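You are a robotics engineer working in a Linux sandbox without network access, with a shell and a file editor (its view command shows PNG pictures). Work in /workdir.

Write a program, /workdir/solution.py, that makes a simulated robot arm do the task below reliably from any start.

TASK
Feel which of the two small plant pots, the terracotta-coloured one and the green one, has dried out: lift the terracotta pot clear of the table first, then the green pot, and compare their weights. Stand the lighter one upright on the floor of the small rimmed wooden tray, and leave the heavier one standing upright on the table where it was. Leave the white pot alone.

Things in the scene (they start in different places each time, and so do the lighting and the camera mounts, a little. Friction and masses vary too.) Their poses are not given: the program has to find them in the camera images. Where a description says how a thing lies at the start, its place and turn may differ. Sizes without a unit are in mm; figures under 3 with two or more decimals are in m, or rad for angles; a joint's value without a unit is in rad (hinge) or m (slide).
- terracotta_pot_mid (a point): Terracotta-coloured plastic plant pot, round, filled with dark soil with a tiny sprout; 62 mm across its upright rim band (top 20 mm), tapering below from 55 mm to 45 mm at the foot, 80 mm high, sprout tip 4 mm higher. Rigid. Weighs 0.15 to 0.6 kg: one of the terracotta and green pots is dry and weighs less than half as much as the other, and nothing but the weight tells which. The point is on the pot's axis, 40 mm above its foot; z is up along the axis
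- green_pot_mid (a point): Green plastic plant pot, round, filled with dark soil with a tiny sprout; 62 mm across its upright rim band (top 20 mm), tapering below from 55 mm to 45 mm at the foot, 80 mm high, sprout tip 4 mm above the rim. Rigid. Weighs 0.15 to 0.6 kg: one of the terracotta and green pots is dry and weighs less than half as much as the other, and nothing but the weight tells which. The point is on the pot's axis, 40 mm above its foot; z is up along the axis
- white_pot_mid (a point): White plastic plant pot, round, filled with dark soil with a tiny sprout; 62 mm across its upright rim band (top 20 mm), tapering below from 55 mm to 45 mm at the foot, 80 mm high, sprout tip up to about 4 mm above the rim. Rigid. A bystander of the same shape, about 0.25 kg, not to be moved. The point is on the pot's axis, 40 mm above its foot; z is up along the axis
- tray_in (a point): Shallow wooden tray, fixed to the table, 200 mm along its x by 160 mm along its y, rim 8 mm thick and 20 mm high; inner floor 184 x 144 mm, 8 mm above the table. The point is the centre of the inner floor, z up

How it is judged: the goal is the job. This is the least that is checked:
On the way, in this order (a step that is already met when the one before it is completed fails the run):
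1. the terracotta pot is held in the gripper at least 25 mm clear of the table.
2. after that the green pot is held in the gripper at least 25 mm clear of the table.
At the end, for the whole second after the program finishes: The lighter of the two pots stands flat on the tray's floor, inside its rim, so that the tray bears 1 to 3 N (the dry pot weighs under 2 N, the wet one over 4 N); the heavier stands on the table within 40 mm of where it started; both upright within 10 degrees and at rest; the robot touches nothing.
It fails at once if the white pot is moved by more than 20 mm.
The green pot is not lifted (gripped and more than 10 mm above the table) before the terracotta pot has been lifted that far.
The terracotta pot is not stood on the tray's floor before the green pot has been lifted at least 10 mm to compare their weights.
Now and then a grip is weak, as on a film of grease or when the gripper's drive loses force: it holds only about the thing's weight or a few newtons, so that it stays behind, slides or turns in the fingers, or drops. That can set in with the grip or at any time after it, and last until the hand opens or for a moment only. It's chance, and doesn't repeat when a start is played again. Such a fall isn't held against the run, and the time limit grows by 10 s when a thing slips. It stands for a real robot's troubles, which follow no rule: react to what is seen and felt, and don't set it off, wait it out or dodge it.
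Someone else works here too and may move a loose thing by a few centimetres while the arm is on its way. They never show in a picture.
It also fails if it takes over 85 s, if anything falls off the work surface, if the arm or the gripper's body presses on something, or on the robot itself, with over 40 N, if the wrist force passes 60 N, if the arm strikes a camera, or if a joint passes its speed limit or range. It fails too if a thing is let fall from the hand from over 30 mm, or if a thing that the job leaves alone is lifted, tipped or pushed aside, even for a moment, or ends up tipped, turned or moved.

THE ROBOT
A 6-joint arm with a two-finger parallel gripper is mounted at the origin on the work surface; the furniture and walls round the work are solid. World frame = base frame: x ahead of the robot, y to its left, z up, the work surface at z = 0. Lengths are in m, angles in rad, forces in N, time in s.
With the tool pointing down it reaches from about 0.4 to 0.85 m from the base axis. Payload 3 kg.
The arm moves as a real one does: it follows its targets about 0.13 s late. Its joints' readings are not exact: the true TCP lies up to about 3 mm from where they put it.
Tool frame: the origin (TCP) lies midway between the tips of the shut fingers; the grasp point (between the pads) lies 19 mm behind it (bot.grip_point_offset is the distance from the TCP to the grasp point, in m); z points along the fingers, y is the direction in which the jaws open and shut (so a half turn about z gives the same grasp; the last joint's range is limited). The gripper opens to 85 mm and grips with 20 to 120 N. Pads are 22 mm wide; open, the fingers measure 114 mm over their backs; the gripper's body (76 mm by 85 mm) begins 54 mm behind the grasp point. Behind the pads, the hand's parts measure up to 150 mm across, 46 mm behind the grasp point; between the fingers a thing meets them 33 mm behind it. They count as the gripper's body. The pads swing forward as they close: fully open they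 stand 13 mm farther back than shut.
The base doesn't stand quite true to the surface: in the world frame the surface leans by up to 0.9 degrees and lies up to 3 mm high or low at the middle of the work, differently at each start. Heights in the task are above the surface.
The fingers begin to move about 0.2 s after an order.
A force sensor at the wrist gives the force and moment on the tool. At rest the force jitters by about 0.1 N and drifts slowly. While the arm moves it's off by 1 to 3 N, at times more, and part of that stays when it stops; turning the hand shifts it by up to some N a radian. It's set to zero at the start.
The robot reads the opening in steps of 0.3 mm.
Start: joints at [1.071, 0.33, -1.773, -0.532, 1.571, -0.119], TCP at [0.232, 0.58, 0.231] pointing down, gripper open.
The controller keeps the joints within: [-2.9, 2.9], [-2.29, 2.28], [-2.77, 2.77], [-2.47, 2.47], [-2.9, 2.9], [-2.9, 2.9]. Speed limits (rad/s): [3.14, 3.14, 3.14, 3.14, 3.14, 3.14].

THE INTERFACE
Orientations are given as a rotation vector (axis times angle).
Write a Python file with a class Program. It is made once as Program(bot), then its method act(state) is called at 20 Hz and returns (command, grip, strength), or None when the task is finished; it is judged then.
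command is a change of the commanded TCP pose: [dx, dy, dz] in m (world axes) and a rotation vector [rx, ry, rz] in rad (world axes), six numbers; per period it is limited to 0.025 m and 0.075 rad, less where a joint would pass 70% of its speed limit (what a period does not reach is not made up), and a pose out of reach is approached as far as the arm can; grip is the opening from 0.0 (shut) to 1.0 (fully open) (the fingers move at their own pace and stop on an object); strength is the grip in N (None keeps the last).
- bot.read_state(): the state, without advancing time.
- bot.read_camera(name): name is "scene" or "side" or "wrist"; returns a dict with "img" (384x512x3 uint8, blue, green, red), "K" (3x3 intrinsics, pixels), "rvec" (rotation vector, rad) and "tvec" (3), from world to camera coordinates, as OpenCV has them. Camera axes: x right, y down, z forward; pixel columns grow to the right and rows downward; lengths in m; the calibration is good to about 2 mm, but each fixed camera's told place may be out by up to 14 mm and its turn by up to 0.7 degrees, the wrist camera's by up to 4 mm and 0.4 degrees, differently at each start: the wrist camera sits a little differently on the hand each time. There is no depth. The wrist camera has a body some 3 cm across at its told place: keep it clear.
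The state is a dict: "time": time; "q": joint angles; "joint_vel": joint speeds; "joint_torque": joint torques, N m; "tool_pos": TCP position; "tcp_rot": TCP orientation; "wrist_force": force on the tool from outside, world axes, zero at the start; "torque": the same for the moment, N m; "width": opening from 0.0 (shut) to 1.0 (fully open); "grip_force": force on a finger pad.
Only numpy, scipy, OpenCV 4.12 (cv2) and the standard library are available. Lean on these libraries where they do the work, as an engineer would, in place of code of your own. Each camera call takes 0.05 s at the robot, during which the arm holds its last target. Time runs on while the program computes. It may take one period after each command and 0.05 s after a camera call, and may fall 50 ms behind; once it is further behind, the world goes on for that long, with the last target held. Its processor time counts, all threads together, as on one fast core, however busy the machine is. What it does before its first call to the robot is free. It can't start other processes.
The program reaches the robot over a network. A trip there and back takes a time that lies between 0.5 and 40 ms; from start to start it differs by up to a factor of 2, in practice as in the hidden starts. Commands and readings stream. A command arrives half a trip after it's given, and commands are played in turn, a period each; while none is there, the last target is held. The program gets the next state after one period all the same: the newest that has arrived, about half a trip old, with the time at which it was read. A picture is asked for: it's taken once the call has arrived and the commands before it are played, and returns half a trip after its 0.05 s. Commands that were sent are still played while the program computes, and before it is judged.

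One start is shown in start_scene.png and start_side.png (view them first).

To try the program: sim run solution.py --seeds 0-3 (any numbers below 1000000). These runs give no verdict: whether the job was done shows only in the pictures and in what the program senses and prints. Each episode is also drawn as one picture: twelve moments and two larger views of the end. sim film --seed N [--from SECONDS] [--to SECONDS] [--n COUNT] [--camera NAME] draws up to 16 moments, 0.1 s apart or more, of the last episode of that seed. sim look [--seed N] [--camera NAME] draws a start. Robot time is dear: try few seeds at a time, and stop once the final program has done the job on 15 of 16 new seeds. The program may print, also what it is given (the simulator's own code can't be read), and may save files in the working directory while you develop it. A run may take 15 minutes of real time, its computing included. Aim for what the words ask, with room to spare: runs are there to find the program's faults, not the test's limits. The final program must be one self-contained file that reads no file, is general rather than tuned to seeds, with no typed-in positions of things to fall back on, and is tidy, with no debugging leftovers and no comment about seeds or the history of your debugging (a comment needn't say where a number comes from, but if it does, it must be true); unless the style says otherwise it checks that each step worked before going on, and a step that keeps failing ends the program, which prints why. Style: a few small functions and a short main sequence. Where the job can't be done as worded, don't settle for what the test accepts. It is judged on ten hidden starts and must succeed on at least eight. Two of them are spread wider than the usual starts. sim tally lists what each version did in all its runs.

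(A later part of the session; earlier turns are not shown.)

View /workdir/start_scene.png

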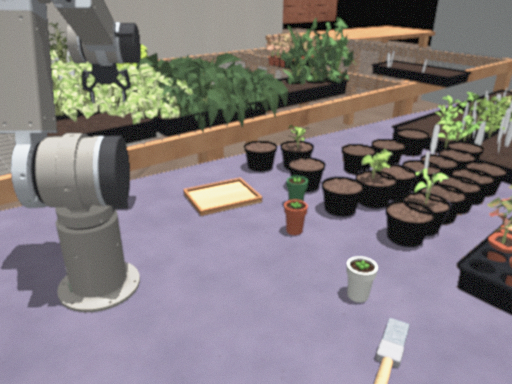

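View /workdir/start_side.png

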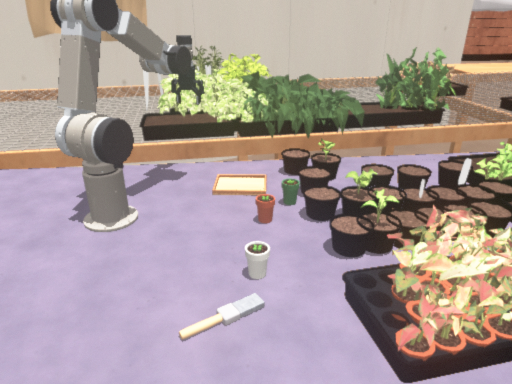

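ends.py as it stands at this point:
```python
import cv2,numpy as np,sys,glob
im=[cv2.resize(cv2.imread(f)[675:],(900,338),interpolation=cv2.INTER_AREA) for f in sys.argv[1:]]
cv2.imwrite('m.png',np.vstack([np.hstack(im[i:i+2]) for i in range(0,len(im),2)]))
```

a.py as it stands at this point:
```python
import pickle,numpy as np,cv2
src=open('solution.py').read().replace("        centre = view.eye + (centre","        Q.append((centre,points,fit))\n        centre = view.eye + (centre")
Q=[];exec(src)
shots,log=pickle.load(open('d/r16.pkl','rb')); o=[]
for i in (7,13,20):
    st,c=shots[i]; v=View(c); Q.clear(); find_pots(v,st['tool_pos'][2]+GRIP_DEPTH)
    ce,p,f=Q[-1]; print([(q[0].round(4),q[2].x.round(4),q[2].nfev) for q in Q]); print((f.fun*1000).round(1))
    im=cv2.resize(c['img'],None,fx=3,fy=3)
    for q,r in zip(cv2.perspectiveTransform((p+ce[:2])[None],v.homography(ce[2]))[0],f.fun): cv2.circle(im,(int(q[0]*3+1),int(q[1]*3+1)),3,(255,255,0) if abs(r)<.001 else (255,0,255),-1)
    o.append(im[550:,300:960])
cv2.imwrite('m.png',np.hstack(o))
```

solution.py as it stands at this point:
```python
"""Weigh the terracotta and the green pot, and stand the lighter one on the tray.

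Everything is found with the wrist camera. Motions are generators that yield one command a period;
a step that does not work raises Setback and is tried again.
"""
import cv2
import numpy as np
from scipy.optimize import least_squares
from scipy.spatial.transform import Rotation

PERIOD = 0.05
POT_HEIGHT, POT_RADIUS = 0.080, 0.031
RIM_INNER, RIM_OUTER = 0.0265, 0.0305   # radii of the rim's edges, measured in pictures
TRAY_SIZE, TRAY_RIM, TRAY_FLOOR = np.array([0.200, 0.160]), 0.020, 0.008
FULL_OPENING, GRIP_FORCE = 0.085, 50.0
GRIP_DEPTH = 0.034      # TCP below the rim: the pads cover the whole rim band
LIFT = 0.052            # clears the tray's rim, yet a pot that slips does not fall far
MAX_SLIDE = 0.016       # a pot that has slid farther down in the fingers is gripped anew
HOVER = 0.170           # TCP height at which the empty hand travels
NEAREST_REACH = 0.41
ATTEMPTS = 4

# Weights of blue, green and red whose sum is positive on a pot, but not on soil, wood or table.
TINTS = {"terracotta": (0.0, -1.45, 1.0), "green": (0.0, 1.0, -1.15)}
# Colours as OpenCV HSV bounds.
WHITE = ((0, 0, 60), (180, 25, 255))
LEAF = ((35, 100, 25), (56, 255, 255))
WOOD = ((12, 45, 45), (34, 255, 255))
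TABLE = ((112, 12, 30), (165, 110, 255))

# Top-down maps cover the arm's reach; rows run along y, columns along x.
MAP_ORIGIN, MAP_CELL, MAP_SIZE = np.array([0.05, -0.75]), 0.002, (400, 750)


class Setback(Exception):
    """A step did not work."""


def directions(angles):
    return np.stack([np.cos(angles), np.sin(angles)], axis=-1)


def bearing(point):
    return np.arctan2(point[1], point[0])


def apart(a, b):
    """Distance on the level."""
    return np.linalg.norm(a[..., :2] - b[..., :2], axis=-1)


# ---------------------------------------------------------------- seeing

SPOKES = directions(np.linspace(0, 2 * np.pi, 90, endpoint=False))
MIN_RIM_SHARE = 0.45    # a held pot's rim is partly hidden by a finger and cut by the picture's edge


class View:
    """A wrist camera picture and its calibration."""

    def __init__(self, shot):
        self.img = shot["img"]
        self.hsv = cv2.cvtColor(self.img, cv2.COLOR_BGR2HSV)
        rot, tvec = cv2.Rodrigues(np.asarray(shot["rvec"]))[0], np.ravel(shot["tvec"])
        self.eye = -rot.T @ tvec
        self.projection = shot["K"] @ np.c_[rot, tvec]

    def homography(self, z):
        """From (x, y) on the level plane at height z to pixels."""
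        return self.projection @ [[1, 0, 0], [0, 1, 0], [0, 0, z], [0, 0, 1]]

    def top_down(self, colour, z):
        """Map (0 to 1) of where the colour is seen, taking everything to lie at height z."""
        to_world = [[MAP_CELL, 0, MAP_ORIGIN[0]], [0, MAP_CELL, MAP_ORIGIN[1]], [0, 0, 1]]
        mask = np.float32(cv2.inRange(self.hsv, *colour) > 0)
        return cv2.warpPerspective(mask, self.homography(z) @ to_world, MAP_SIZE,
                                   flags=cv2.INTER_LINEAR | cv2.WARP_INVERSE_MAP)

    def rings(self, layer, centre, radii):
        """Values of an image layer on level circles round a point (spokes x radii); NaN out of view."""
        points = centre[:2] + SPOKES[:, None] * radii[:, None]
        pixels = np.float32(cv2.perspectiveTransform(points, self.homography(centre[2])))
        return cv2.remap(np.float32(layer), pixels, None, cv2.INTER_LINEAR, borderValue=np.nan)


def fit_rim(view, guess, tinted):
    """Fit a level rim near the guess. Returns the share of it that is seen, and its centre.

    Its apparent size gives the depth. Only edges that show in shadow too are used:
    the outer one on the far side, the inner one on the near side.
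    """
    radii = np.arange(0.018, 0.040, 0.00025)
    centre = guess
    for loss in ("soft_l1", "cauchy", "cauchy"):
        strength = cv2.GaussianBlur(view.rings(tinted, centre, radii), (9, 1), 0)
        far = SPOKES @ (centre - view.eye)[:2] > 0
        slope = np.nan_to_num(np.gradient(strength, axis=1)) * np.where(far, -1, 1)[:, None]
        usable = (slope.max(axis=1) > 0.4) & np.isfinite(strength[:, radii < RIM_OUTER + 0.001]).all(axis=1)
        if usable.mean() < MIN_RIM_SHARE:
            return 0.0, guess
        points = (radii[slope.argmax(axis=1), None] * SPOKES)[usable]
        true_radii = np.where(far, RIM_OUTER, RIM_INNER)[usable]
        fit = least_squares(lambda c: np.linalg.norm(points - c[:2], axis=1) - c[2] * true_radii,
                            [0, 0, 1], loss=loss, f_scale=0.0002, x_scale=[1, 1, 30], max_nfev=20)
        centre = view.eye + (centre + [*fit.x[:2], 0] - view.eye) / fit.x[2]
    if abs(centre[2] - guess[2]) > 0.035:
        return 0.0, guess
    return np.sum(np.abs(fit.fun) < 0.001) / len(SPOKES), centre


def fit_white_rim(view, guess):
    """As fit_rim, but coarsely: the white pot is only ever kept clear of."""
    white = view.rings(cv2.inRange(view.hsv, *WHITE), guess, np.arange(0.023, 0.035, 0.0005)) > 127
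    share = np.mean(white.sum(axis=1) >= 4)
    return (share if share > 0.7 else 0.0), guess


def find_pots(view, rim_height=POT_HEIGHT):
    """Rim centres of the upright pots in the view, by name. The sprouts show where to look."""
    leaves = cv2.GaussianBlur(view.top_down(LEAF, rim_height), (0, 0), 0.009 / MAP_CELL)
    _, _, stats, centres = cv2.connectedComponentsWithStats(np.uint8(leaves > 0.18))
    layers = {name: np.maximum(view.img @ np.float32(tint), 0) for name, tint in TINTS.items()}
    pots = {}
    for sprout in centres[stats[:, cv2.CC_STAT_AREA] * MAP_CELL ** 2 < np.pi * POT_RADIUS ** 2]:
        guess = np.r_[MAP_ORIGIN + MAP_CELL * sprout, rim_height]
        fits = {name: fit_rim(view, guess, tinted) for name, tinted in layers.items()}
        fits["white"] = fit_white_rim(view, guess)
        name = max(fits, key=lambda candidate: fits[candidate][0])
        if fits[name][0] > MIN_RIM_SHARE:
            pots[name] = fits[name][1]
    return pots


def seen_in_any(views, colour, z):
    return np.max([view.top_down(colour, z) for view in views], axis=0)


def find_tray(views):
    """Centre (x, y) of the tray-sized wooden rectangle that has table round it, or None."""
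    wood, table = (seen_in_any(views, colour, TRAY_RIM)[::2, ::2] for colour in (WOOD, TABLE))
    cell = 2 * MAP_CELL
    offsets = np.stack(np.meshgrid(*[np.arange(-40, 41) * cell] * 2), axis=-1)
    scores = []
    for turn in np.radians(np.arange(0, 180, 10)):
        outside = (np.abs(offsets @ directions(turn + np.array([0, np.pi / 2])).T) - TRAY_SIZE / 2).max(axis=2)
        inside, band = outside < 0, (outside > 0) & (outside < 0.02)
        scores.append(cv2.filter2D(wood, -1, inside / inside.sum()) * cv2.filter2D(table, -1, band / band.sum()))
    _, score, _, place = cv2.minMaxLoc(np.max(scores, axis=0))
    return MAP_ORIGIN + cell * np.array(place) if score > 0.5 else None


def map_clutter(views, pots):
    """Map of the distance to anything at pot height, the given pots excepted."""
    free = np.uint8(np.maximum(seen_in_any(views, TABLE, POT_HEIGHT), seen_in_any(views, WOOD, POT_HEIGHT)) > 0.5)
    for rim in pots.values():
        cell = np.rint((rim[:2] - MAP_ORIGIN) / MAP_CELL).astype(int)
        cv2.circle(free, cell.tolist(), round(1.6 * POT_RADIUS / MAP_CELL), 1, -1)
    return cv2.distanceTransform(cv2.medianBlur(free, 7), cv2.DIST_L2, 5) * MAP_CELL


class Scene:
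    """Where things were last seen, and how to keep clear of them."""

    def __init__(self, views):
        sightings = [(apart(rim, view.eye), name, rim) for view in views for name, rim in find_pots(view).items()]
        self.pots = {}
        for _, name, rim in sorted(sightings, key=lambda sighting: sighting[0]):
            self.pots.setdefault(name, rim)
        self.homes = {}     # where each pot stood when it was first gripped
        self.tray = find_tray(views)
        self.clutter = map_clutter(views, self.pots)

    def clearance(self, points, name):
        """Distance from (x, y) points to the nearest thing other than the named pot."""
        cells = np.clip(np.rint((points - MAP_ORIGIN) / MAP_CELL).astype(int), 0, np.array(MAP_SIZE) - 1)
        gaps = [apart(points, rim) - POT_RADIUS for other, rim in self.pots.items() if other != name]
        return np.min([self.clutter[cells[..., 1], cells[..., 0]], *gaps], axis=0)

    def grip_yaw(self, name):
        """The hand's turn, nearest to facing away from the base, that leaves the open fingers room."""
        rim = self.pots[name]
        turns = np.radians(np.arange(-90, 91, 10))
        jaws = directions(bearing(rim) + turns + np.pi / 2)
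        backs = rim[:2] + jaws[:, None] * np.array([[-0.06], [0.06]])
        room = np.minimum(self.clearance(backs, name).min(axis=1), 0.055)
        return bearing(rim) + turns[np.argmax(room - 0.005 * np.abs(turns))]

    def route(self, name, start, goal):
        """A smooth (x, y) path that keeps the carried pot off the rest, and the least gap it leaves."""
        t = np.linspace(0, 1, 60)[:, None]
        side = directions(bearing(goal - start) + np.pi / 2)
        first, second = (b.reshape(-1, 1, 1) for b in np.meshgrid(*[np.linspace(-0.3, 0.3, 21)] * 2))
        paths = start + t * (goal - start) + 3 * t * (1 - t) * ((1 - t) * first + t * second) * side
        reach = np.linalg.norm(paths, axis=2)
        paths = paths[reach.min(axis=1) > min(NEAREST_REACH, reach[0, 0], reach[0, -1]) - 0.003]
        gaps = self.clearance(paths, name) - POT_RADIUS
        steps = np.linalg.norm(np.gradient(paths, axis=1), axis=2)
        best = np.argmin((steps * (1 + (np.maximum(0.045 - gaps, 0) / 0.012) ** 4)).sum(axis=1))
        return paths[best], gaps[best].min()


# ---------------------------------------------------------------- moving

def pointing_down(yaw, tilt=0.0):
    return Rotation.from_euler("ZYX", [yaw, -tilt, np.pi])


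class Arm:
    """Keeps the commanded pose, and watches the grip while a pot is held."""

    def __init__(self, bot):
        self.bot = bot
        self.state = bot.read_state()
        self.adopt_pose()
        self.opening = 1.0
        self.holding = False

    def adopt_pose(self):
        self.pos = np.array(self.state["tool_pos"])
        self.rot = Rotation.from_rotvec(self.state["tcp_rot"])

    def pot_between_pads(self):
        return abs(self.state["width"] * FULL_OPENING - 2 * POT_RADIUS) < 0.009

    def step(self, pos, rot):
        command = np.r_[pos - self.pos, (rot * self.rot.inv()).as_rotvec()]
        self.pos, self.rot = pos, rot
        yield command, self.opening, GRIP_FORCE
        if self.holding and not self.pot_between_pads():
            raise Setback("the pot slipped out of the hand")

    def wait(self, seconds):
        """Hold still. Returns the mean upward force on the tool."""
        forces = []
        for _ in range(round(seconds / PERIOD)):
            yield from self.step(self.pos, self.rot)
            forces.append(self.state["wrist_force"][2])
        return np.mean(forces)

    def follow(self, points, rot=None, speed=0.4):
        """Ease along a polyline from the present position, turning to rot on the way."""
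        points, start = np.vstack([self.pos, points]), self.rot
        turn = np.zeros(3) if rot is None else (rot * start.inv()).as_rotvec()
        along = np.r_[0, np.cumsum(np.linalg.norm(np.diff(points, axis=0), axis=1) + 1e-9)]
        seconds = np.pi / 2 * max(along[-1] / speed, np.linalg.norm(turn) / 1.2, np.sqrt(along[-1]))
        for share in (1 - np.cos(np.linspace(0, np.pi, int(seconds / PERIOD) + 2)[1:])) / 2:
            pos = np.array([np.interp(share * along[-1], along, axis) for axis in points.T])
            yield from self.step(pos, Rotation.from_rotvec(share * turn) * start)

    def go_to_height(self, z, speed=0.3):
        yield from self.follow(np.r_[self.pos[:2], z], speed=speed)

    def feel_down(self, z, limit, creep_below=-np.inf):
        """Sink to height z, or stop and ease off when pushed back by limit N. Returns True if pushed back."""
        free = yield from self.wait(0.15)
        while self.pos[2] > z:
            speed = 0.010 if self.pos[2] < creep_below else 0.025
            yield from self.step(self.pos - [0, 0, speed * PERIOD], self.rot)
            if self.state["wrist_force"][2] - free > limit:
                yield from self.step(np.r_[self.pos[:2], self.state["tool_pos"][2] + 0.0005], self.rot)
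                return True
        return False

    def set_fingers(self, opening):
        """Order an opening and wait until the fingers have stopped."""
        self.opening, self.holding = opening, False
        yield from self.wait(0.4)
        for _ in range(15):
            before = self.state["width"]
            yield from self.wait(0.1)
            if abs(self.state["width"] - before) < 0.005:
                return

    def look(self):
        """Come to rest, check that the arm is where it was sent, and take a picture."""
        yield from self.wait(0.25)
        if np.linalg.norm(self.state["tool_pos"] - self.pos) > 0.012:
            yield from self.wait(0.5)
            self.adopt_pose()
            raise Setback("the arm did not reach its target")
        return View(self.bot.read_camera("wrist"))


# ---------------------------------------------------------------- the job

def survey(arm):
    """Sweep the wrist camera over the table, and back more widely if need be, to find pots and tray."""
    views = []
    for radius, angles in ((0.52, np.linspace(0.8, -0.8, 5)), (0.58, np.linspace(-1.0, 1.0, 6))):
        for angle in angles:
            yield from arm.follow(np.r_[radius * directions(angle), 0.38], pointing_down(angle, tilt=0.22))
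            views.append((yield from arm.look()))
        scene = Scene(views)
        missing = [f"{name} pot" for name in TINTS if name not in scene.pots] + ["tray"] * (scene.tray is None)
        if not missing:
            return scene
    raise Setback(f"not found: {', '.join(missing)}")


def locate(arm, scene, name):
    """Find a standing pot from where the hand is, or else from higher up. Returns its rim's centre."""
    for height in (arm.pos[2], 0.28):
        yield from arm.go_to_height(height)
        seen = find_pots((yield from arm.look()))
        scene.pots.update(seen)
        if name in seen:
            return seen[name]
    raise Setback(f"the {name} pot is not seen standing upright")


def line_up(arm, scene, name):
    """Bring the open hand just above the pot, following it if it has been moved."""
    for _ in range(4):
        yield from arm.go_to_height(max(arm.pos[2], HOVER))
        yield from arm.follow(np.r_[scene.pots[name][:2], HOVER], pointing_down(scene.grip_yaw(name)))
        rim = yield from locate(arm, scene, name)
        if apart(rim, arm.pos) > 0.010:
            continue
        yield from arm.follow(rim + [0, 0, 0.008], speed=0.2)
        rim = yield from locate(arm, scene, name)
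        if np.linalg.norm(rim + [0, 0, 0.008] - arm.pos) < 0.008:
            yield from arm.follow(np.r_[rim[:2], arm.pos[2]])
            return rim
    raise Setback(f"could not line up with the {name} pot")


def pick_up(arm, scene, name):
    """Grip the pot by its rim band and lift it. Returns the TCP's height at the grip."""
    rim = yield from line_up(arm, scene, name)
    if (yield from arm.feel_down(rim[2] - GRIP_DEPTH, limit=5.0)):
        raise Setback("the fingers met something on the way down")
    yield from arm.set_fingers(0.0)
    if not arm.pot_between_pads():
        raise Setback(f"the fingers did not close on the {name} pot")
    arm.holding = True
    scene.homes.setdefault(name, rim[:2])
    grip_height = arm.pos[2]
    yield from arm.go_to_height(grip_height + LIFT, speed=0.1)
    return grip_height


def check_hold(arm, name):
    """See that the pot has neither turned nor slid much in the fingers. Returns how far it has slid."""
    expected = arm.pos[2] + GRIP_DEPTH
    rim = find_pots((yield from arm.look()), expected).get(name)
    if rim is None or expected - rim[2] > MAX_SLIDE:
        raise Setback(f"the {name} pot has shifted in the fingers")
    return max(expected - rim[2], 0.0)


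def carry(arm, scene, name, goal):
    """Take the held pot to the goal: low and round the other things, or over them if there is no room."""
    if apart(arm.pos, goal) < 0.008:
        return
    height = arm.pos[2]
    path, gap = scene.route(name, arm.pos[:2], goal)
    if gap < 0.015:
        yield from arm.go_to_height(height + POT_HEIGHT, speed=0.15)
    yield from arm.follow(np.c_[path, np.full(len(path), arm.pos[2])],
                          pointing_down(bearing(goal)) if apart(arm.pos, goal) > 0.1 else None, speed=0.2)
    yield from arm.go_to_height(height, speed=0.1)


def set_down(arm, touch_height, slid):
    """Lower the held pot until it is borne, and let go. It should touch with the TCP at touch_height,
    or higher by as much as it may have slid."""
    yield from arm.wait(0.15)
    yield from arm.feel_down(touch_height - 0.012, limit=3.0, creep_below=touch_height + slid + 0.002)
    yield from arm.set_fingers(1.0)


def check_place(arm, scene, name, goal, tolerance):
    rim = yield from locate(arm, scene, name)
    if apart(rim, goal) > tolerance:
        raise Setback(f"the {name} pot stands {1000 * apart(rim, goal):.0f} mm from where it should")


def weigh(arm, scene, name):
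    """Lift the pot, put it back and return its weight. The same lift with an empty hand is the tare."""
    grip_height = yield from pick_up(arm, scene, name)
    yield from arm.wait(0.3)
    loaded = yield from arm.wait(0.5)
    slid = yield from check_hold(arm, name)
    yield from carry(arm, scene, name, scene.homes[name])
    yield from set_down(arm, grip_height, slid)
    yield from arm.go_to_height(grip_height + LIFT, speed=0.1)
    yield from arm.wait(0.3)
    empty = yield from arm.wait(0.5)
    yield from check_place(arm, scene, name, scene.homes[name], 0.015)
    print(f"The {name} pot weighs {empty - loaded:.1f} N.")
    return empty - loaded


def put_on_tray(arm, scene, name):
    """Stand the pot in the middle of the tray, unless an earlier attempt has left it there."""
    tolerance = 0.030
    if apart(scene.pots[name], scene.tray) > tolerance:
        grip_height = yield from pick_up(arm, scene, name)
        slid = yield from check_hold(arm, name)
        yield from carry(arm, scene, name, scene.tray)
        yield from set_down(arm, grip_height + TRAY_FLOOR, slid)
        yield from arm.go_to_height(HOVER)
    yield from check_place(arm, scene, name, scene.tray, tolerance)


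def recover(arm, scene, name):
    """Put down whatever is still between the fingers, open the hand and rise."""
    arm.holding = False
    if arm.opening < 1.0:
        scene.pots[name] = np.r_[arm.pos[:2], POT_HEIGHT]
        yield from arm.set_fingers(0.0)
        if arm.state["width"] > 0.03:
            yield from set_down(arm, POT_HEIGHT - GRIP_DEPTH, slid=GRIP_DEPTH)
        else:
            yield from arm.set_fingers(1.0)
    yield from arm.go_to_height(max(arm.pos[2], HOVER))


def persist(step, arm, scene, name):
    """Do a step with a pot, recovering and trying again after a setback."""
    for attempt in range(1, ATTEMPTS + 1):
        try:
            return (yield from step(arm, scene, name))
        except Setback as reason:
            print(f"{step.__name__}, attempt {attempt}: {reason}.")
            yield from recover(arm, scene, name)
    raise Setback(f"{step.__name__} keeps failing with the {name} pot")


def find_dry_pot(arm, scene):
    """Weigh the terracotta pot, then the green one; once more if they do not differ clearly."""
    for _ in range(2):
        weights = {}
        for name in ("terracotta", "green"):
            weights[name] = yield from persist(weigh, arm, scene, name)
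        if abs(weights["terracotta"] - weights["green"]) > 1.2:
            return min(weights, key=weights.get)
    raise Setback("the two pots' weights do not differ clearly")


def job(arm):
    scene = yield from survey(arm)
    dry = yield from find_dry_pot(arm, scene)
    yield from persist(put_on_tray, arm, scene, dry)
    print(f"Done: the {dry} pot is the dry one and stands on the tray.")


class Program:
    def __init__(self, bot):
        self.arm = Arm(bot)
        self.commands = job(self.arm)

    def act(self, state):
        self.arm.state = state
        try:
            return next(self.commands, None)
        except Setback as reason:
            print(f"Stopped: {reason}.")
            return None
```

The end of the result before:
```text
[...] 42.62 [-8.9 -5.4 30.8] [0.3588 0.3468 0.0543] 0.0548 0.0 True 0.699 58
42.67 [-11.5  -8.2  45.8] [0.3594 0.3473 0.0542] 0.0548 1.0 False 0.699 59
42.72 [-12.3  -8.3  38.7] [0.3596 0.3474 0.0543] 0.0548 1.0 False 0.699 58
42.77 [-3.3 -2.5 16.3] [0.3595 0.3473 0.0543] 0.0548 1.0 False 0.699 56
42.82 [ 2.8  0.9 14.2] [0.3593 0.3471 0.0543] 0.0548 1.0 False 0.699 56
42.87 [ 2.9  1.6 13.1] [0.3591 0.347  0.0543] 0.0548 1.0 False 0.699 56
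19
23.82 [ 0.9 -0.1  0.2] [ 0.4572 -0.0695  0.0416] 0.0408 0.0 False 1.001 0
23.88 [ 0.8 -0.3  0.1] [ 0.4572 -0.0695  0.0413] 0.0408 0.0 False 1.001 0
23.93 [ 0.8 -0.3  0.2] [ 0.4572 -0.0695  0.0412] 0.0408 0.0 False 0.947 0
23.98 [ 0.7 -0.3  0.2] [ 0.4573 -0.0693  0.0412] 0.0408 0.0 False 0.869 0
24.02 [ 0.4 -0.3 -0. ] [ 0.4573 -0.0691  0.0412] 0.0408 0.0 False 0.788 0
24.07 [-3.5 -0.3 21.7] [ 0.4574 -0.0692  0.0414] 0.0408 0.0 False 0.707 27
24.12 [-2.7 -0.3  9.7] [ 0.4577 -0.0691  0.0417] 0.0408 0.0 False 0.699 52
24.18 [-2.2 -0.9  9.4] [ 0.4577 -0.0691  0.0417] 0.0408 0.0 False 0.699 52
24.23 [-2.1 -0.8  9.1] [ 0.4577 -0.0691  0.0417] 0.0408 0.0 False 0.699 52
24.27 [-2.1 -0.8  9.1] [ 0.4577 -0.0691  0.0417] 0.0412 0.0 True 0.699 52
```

```bash
cd /workdir; python3 - <<'E'
s=open('solution.py').read()
s=s.replace("touch_height - 0.012, limit=3.0, creep_below=touch_height + slid + 0.002)","touch_height - HEIGHT_DOUBT, limit=3.0, creep_below=touch_height + slid + HEIGHT_DOUBT)")
s=s.replace("else 0.025","else 0.020")
s=s.replace("HOVER = 0.170 ","HEIGHT_DOUBT = 0.012    # the surface leans, so its height differs from place to place\nHOVER = 0.170 ")
s=s.replace("set_down(arm, POT_HEIGHT - GRIP_DEPTH, slid=GRIP_DEPTH)","set_down(arm, POT_HEIGHT - GRIP_DEPTH, slid=MAX_SLIDE)")
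open('solution.py','w').write(s)
E
sim run solution.py --seeds 305 | head -2; sim run solution.py --seeds 400-407 | grep -v drawn; python3 ends.py $(ls pics/film_*_40?.png)
```

View /workdir/m.png

```text
seed 305: ran (49.64 s, 0.46 s of it while the program computed)
  peaks (forces smoothed over 0.04 s; joint_speed as a share of its limit): {'wrist_N': 16.64, 'joint_speed': 0.42}
seed 400: ran (48.83 s, 0.59 s of it while the program computed)
  peaks (forces smoothed over 0.04 s; joint_speed as a share of its limit): {'wrist_N': 14.2, 'joint_speed': 0.38}
  printed:
    The terracotta pot weighs 4.8 N.
    The green pot weighs 1.6 N.
    Done: the green pot is the dry one and stands on the tray.
seed 401: ran (58.26 s, 0.42 s of it while the program computed)
  peaks (forces smoothed over 0.04 s; joint_speed as a share of its limit): {'wrist_N': 14.86, 'joint_speed': 0.38}
  printed:
    weigh, attempt 1: the pot slipped out of the hand.
    The terracotta pot weighs 4.8 N.
    The green pot weighs 1.8 N.
    Done: the green pot is the dry one and stands on the tray.
seed 402: ran (51.27 s, 0.53 s of it while the program computed)
  peaks (forces smoothed over 0.04 s; joint_speed as a share of its limit): {'wrist_N': 11.68, 'joint_speed': 0.36}
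  printed:
    The terracotta pot weighs 4.5 N.
    The green pot weighs 1.7 N.
    Done: the green pot is the dry one and stands on the tray.
seed 403: ran (49.18 s, 0.56 s of it while the program computed)
  peaks (forces smoothed over 0.04 s; joint_speed as a share of its limit): {'wrist_N': 14.11, 'joint_speed': 0.36}
  printed:
    The terracotta pot weighs 1.6 N.
    The green pot weighs 4.8 N.
    Done: the terracotta pot is the dry one and stands on the tray.
seed 404: ran (50.56 s, 0.4 s of it while the program computed)
  peaks (forces smoothed over 0.04 s; joint_speed as a share of its limit): {'wrist_N': 13.57, 'joint_speed': 0.4}
  printed:
    The terracotta pot weighs 5.1 N.
    The green pot weighs 1.8 N.
    Done: the green pot is the dry one and stands on the tray.
seed 405: ran (49.84 s, 0.54 s of it while the program computed)
  peaks (forces smoothed over 0.04 s; joint_speed as a share of its limit): {'wrist_N': 15.52, 'joint_speed': 0.35}
  printed:
    The terracotta pot weighs 4.6 N.
    The green pot weighs 1.9 N.
    Done: the green pot is the dry one and stands on the tray.
seed 406: ran (50.53 s, 0.53 s of it while the program computed)
  peaks (forces smoothed over 0.04 s; joint_speed as a share of its limit): {'wrist_N': 12.43, 'joint_speed': 0.28}
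  printed:
    The terracotta pot weighs 4.4 N.
    The green pot weighs 1.6 N.
    Done: the green pot is the dry one and stands on the tray.
seed 407: ran (50.58 s, 0.5 s of it while the program computed)
  peaks (forces smoothed over 0.04 s; joint_speed as a share of its limit): {'wrist_N': 14.28, 'joint_speed': 0.46}
  printed:
    The terracotta pot weighs 2.2 N.
    The green pot weighs 5.5 N.
    Done: the terracotta pot is the dry one and stands on the tray.
8 run
```

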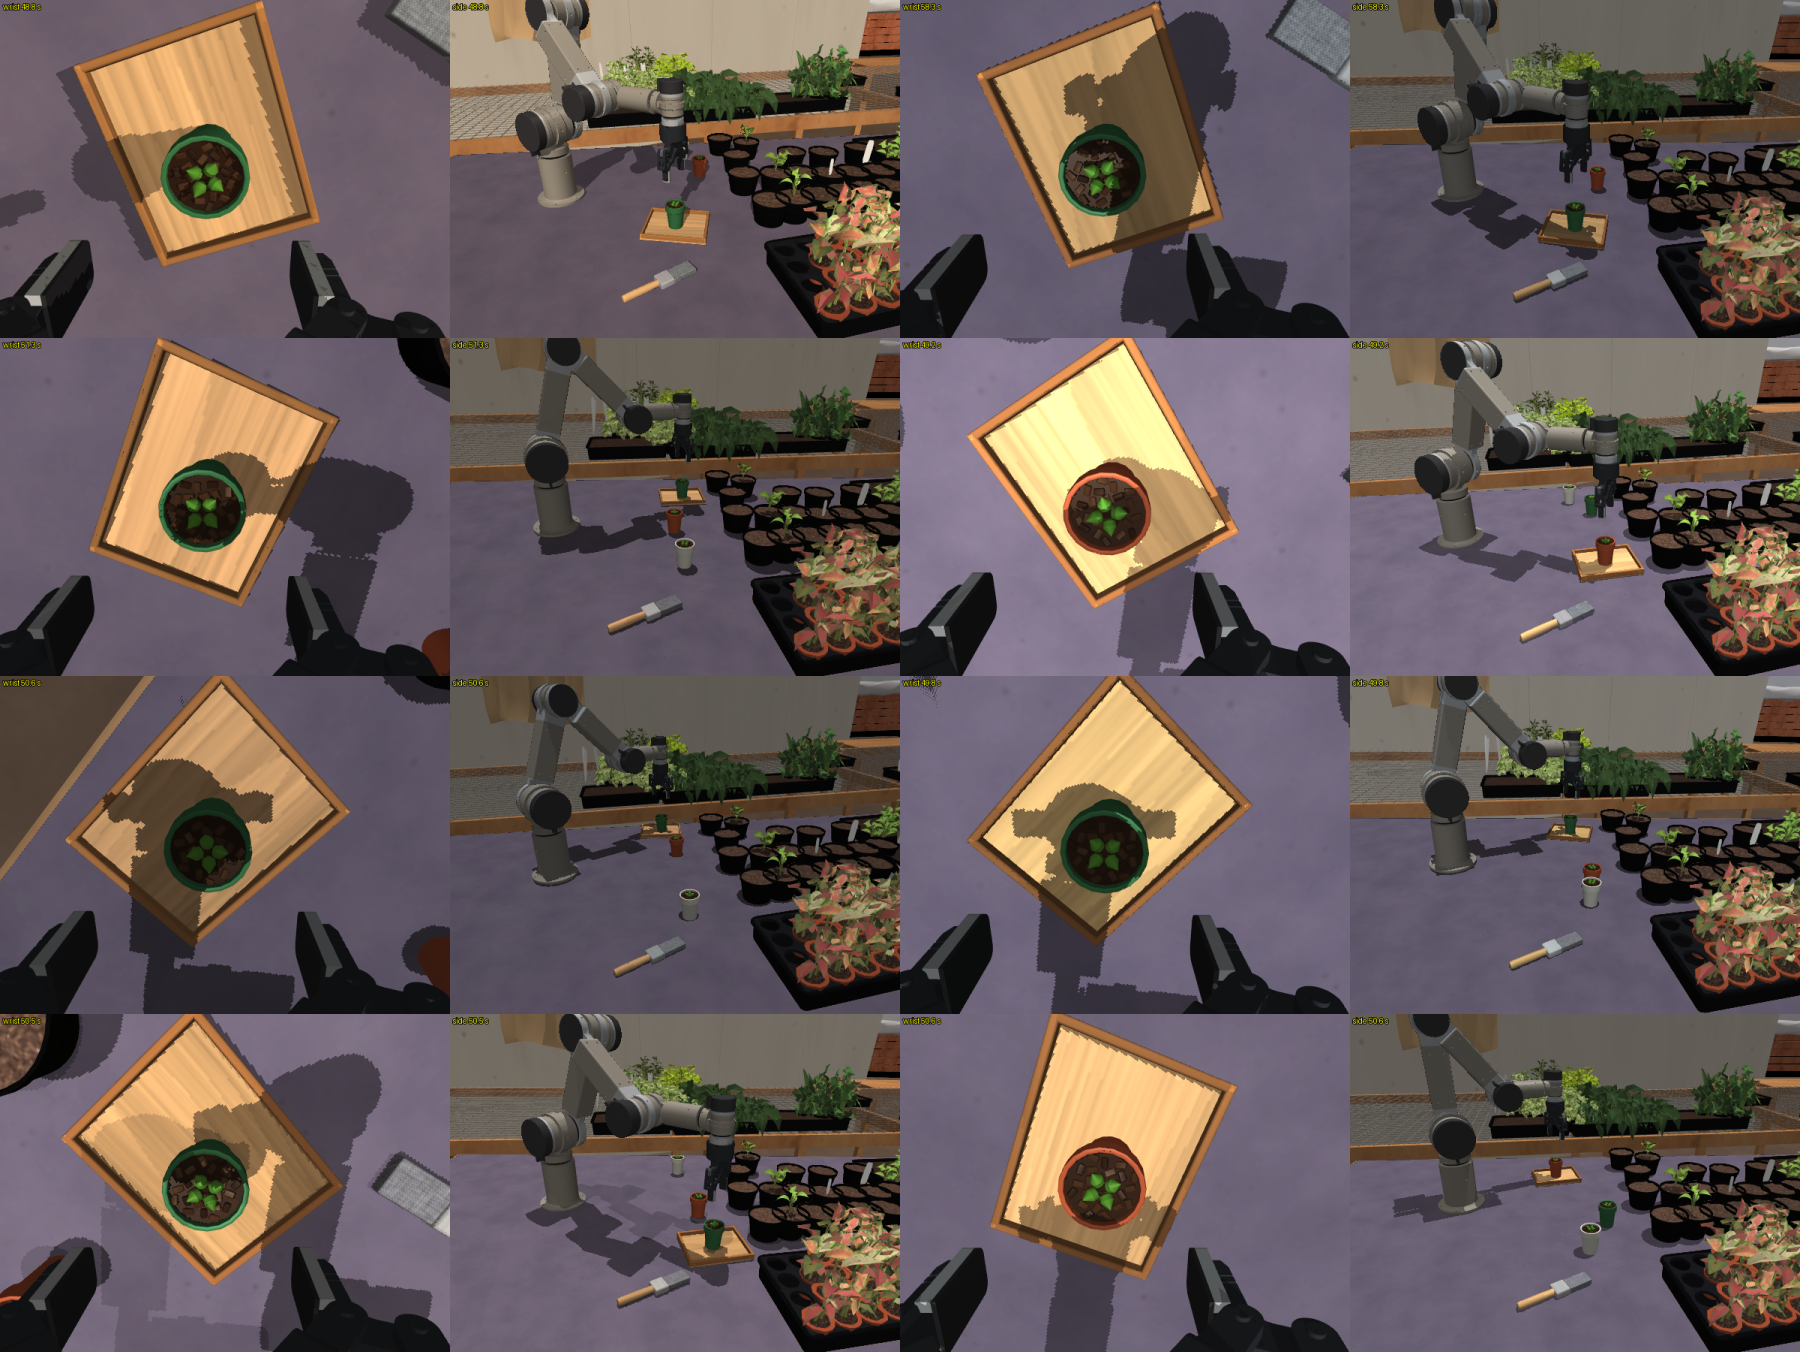

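```bash
cd /workdir; sim run solution.py --seeds 500-507 | grep -v drawn; python3 ends.py $(ls pics/film_*_50?.png); sim tally; sed -n '1,140p' solution.py; awk 'length>120' solution.py
```

View /workdir/m.png

```text
seed 500: ran (50.28 s, 0.55 s of it while the program computed)
  peaks (forces smoothed over 0.04 s; joint_speed as a share of its limit): {'wrist_N': 14.93, 'joint_speed': 0.37}
  printed:
    The terracotta pot weighs 4.4 N.
    The green pot weighs 1.5 N.
    Done: the green pot is the dry one and stands on the tray.
seed 501: ran (51.77 s, 0.55 s of it while the program computed)
  peaks (forces smoothed over 0.04 s; joint_speed as a share of its limit): {'wrist_N': 12.93, 'joint_speed': 0.4}
  printed:
    The terracotta pot weighs 1.8 N.
    The green pot weighs 4.4 N.
    Done: the terracotta pot is the dry one and stands on the tray.
seed 502: ran (49.13 s, 0.49 s of it while the program computed)
  peaks (forces smoothed over 0.04 s; joint_speed as a share of its limit): {'wrist_N': 12.65, 'joint_speed': 0.4}
  printed:
    The terracotta pot weighs 4.3 N.
    The green pot weighs 1.9 N.
    Done: the green pot is the dry one and stands on the tray.
seed 503: ran (58.93 s, 0.53 s of it while the program computed)
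  peaks (forces smoothed over 0.04 s; joint_speed as a share of its limit): {'wrist_N': 12.49, 'joint_speed': 0.3}
  printed:
    The terracotta pot weighs 4.9 N.
    weigh, attempt 1: the pot slipped out of the hand.
    The green pot weighs 1.5 N.
    Done: the green pot is the dry one and stands on the tray.
seed 504: ran (49.46 s, 0.58 s of it while the program computed)
  peaks (forces smoothed over 0.04 s; joint_speed as a share of its limit): {'wrist_N': 15.51, 'joint_speed': 0.39}
  printed:
    The terracotta pot weighs 4.4 N.
    The green pot weighs 1.9 N.
    Done: the green pot is the dry one and stands on the tray.
seed 505: ran (48.77 s, 0.55 s of it while the program computed)
  peaks (forces smoothed over 0.04 s; joint_speed as a share of its limit): {'wrist_N': 15.53, 'joint_speed': 0.32}
  printed:
    The terracotta pot weighs 1.8 N.
    The green pot weighs 4.8 N.
    Done: the terracotta pot is the dry one and stands on the tray.
seed 506: ran (51.5 s, 0.52 s of it while the program computed)
  peaks (forces smoothed over 0.04 s; joint_speed as a share of its limit): {'wrist_N': 14.39, 'joint_speed': 0.29}
  printed:
    The terracotta pot weighs 4.2 N.
    The green pot weighs 1.6 N.
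    Done: the green pot is the dry one and stands on the tray.
seed 507: ran (64.72 s, 0.65 s of it while the program computed)
  peaks (forces smoothed over 0.04 s; joint_speed as a share of its limit): {'wrist_N': 16.88, 'joint_speed': 0.41}
  printed:
    The terracotta pot weighs 1.8 N.
    weigh, attempt 1: the pot slipped out of the hand.
    weigh, attempt 2: the pot slipped out of the hand.
    The green pot weighs 5.1 N.
    Done: the terracotta pot is the dry one and stands on the tray.
8 run
version 1, probe.py: 2 runs, on seeds 0-1; peak wrist force 0 N, highest fall 0 mm, largest shift of a thing to be left alone 0 mm
version 2, probe.py: 4 runs, on seeds 2-5; peak wrist force 1 N, highest fall 0 mm, largest shift of a thing to be left alone 0 mm
version 3, dev.py: 2 runs, on seeds 3-4; peak wrist force 23 N, highest fall 0 mm, largest shift of a thing to be left alone 567 mm
version 4, dev.py: 6 runs, on seeds 10-15; peak wrist force 37 N, highest fall 0 mm, largest shift of a thing to be left alone 523 mm
version 5, dev2.py: 1 runs, on seeds 16; peak wrist force 14 N, highest fall 26 mm, largest shift of a thing to be left alone 558 mm
version 6, dev3.py: 1 runs, on seeds 17; peak wrist force 13 N, highest fall 23 mm, largest shift of a thing to be left alone 62 mm
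version 7, solution.py: 8 runs, on seeds 100-107; peak wrist force 21 N, highest fall 2 mm, largest shift of a thing to be left alone 403 mm
version 8, dev.py: 1 runs, on seeds 102; peak wrist force 13 N, highest fall 0 mm, largest shift of a thing to be left alone 294 mm
version 9, solution.py: 16 runs, on seeds 200-207,300-307; peak wrist force 42 N, highest fall 1 mm, largest shift of a thing to be left alone 476 mm
version 10, dev.py: 3 runs, on seeds 201,204,305; peak wrist force 41 N, highest fall 0 mm, largest shift of a thing to be left alone 439 mm
version 11, solution.py as it stands: 17 runs, on seeds 305,400-407,500-507; peak wrist force 17 N, highest fall 0 mm, largest shift of a thing to be left alone 575 mm
"""Weigh the terracotta and the green pot, and stand the lighter one on the tray.

Everything is found with the wrist camera. Motions are generators that yield one command a period;
a step that does not work raises Setback and is tried again.
"""
import cv2
import numpy as np
from scipy.optimize import least_squares
from scipy.spatial.transform import Rotation

PERIOD = 0.05
POT_HEIGHT, POT_RADIUS = 0.080, 0.031
RIM_INNER, RIM_OUTER = 0.0265, 0.0305   # radii of the rim's edges, measured in pictures
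TRAY_SIZE, TRAY_RIM, TRAY_FLOOR = np.array([0.200, 0.160]), 0.020, 0.008
FULL_OPENING, GRIP_FORCE = 0.085, 50.0
GRIP_DEPTH = 0.034      # TCP below the rim: the pads cover the whole rim band
LIFT = 0.052            # clears the tray's rim, yet a pot that slips does not fall far
MAX_SLIDE = 0.016       # a pot that has slid farther down in the fingers is gripped anew
HEIGHT_DOUBT = 0.012    # the surface leans, so its height differs from place to place
HOVER = 0.170           # TCP height at which the empty hand travels
NEAREST_REACH = 0.41
ATTEMPTS = 4

# Weights of blue, green and red whose sum is positive on a pot, but not on soil, wood or table.
TINTS = {"terracotta": (0.0, -1.45, 1.0), "green": (0.0, 1.0, -1.15)}
# Colours as OpenCV HSV bounds.
WHITE = ((0, 0, 60), (180, 25, 255))
LEAF = ((35, 100, 25), (56, 255, 255))
WOOD = ((12, 45, 45), (34, 255, 255))
TABLE = ((112, 12, 30), (165, 110, 255))

# Top-down maps cover the arm's reach; rows run along y, columns along x.
MAP_ORIGIN, MAP_CELL, MAP_SIZE = np.array([0.05, -0.75]), 0.002, (400, 750)


class Setback(Exception):
    """A step did not work."""


def directions(angles):
    return np.stack([np.cos(angles), np.sin(angles)], axis=-1)


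def bearing(point):
    return np.arctan2(point[1], point[0])


def apart(a, b):
    """Distance on the level."""
    return np.linalg.norm(a[..., :2] - b[..., :2], axis=-1)


# ---------------------------------------------------------------- seeing

SPOKES = directions(np.linspace(0, 2 * np.pi, 90, endpoint=False))
MIN_RIM_SHARE = 0.45    # a held pot's rim is partly hidden by a finger and cut by the picture's edge


class View:
    """A wrist camera picture and its calibration."""

    def __init__(self, shot):
        self.img = shot["img"]
        self.hsv = cv2.cvtColor(self.img, cv2.COLOR_BGR2HSV)
        rot, tvec = cv2.Rodrigues(np.asarray(shot["rvec"]))[0], np.ravel(shot["tvec"])
        self.eye = -rot.T @ tvec
        self.projection = shot["K"] @ np.c_[rot, tvec]

    def homography(self, z):
        """From (x, y) on the level plane at height z to pixels."""
        return self.projection @ [[1, 0, 0], [0, 1, 0], [0, 0, z], [0, 0, 1]]

    def top_down(self, colour, z):
        """Map (0 to 1) of where the colour is seen, taking everything to lie at height z."""
        to_world = [[MAP_CELL, 0, MAP_ORIGIN[0]], [0, MAP_CELL, MAP_ORIGIN[1]], [0, 0, 1]]
        mask = np.float32(cv2.inRange(self.hsv, *colour) > 0)
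        return cv2.warpPerspective(mask, self.homography(z) @ to_world, MAP_SIZE,
                                   flags=cv2.INTER_LINEAR | cv2.WARP_INVERSE_MAP)

    def rings(self, layer, centre, radii):
        """Values of an image layer on level circles round a point (spokes x radii); NaN out of view."""
        points = centre[:2] + SPOKES[:, None] * radii[:, None]
        pixels = np.float32(cv2.perspectiveTransform(points, self.homography(centre[2])))
        return cv2.remap(np.float32(layer), pixels, None, cv2.INTER_LINEAR, borderValue=np.nan)


def fit_rim(view, guess, tinted):
    """Fit a level rim near the guess. Returns the share of it that is seen, and its centre.

    Its apparent size gives the depth. Only edges that show in shadow too are used:
    the outer one on the far side, the inner one on the near side.
    """
    radii = np.arange(0.018, 0.040, 0.00025)
    centre = guess
    for loss in ("soft_l1", "cauchy", "cauchy"):
        strength = cv2.GaussianBlur(view.rings(tinted, centre, radii), (9, 1), 0)
        far = SPOKES @ (centre - view.eye)[:2] > 0
        slope = np.nan_to_num(np.gradient(strength, axis=1)) * np.where(far, -1, 1)[:, None]
        usable = (slope.max(axis=1) > 0.4) & np.isfinite(strength[:, radii < RIM_OUTER + 0.001]).all(axis=1)
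        if usable.mean() < MIN_RIM_SHARE:
            return 0.0, guess
        points = (radii[slope.argmax(axis=1), None] * SPOKES)[usable]
        true_radii = np.where(far, RIM_OUTER, RIM_INNER)[usable]
        fit = least_squares(lambda c: np.linalg.norm(points - c[:2], axis=1) - c[2] * true_radii,
                            [0, 0, 1], loss=loss, f_scale=0.0002, x_scale=[1, 1, 30], max_nfev=20)
        centre = view.eye + (centre + [*fit.x[:2], 0] - view.eye) / fit.x[2]
    if abs(centre[2] - guess[2]) > 0.035:
        return 0.0, guess
    return np.sum(np.abs(fit.fun) < 0.001) / len(SPOKES), centre


def fit_white_rim(view, guess):
    """As fit_rim, but coarsely: the white pot is only ever kept clear of."""
    white = view.rings(cv2.inRange(view.hsv, *WHITE), guess, np.arange(0.023, 0.035, 0.0005)) > 127
    share = np.mean(white.sum(axis=1) >= 4)
    return (share if share > 0.7 else 0.0), guess


def find_pots(view, rim_height=POT_HEIGHT):
    """Rim centres of the upright pots in the view, by name. The sprouts show where to look."""
    leaves = cv2.GaussianBlur(view.top_down(LEAF, rim_height), (0, 0), 0.009 / MAP_CELL)
    _, _, stats, centres = cv2.connectedComponentsWithStats(np.uint8(leaves > 0.18))
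    layers = {name: np.maximum(view.img @ np.float32(tint), 0) for name, tint in TINTS.items()}
    pots = {}
    for sprout in centres[stats[:, cv2.CC_STAT_AREA] * MAP_CELL ** 2 < np.pi * POT_RADIUS ** 2]:
        guess = np.r_[MAP_ORIGIN + MAP_CELL * sprout, rim_height]
        fits = {name: fit_rim(view, guess, tinted) for name, tinted in layers.items()}
        fits["white"] = fit_white_rim(view, guess)
        name = max(fits, key=lambda candidate: fits[candidate][0])
        if fits[name][0] > MIN_RIM_SHARE:
            pots[name] = fits[name][1]
    return pots


def seen_in_any(views, colour, z):
    return np.max([view.top_down(colour, z) for view in views], axis=0)


def find_tray(views):
    """Centre (x, y) of the tray-sized wooden rectangle that has table round it, or None."""
```

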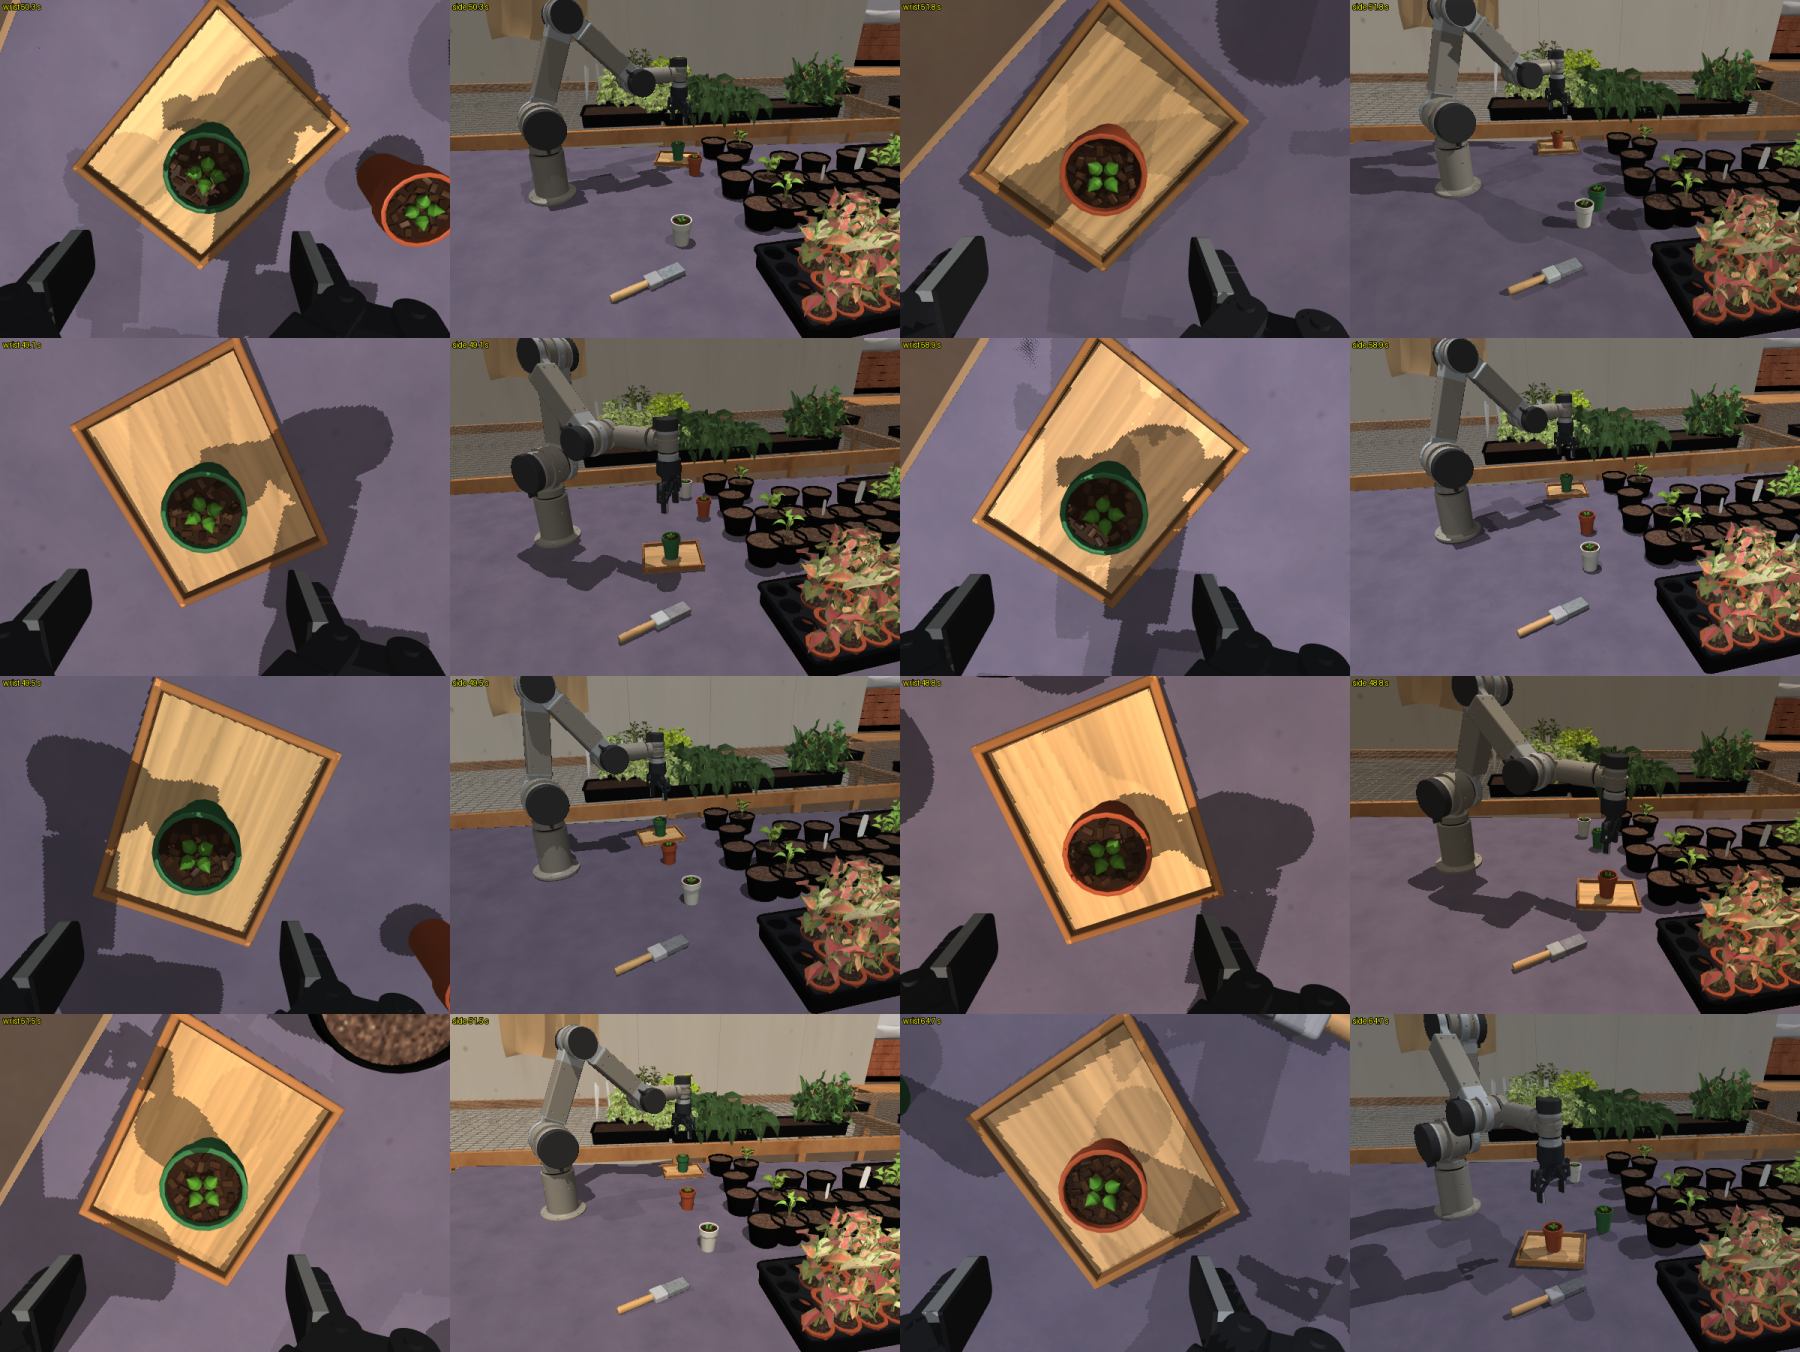

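```bash
cd /workdir; cat > a.py <<'E'
import pickle,numpy as np,cv2,glob
from solution import *
for ver,ks in (("v3 (567)",(6,7)),("v4 (523)",range(8,14)),("v5 (558)",(14,)),("v8 (294)",(16,)),("v10 (439)",(17,18,19))):
    o=[]
    for k in ks:
        sh,_=pickle.load(open(f'd/r{k}.pkl','rb')); S=Scene([View(c) for _,c in sh[:5]])
        o+=[round(1000*apart(p,S.pots[n])) for n,p in find_pots(View(sh[-1][1])).items() if apart(p,S.tray)<.03]
    print(ver,'dry pot moved',o)
t=[]
for f in sorted(glob.glob('pics/film_*_[45]0?.png')):
    im=cv2.imread(f); a,b=im[:225,:300],im[450:675,900:]
    d=np.clip(cv2.absdiff(a,b).max(2).astype(int)*3,0,255).astype('u1')
    t.append(cv2.resize(np.hstack([a[70:200,90:260],cv2.cvtColor(d,8)[70:200,90:260]]),None,fx=1.45,fy=1.45))
cv2.imwrite('m.png',np.vstack([np.hstack(t[i:i+4]) for i in range(0,16,4)]))
E
python3 a.py
```

View /workdir/m.png

```text
v3 (567) dry pot moved [187, 569]
v4 (523) dry pot moved [275, 522, 143, 254, 173, 337]
v5 (558) dry pot moved [555]
v8 (294) dry pot moved [293]
v10 (439) dry pot moved [436, 329, 296]
```

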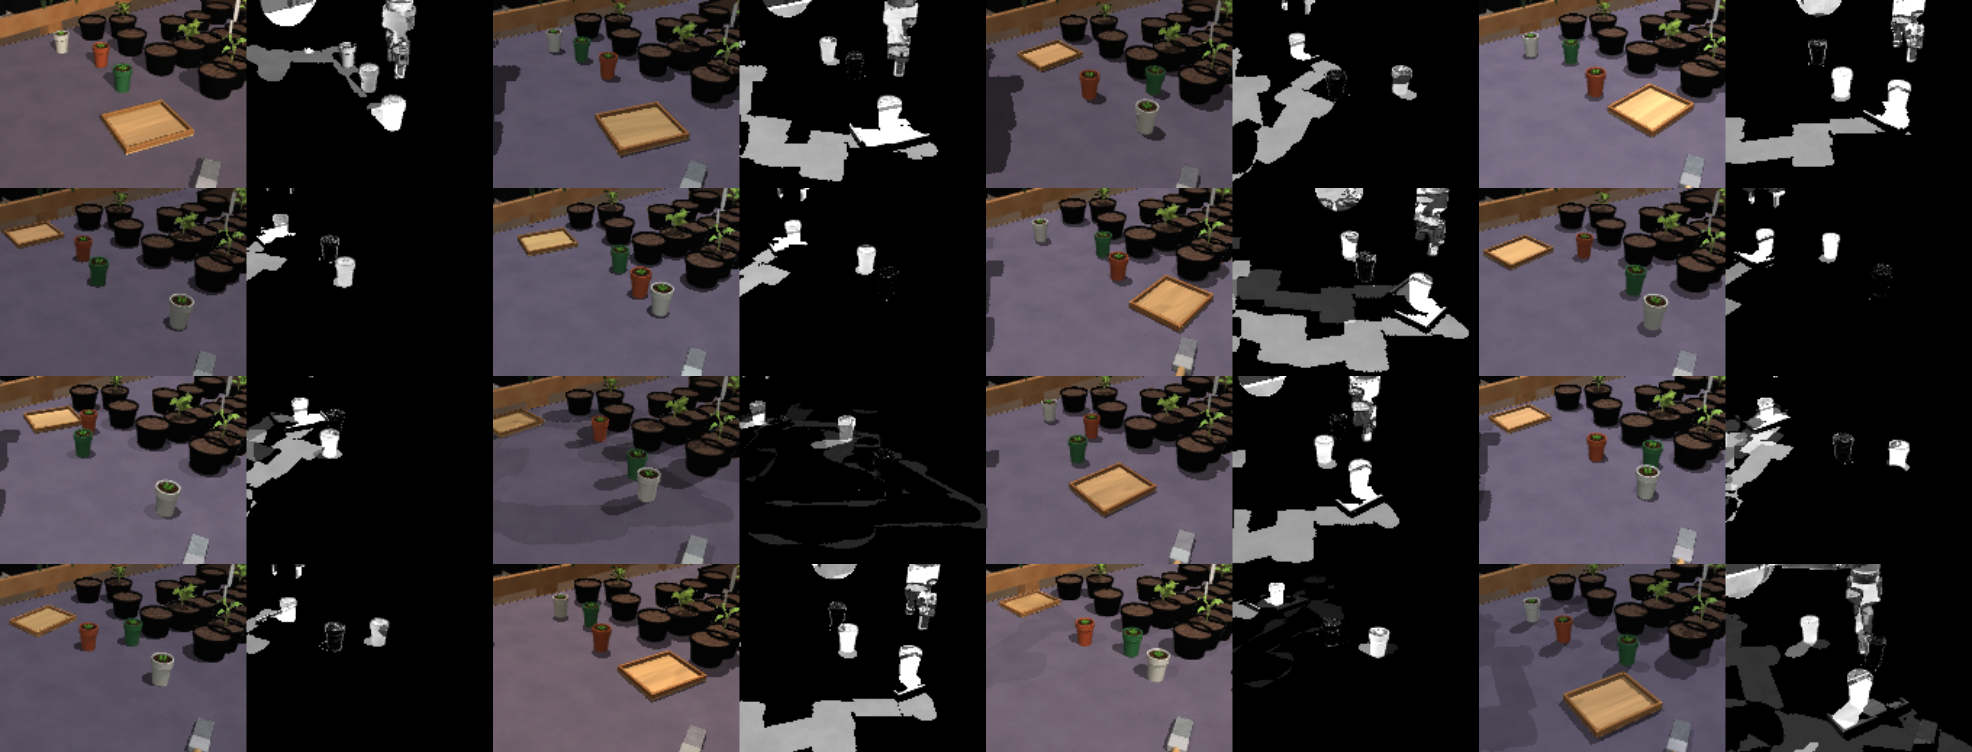

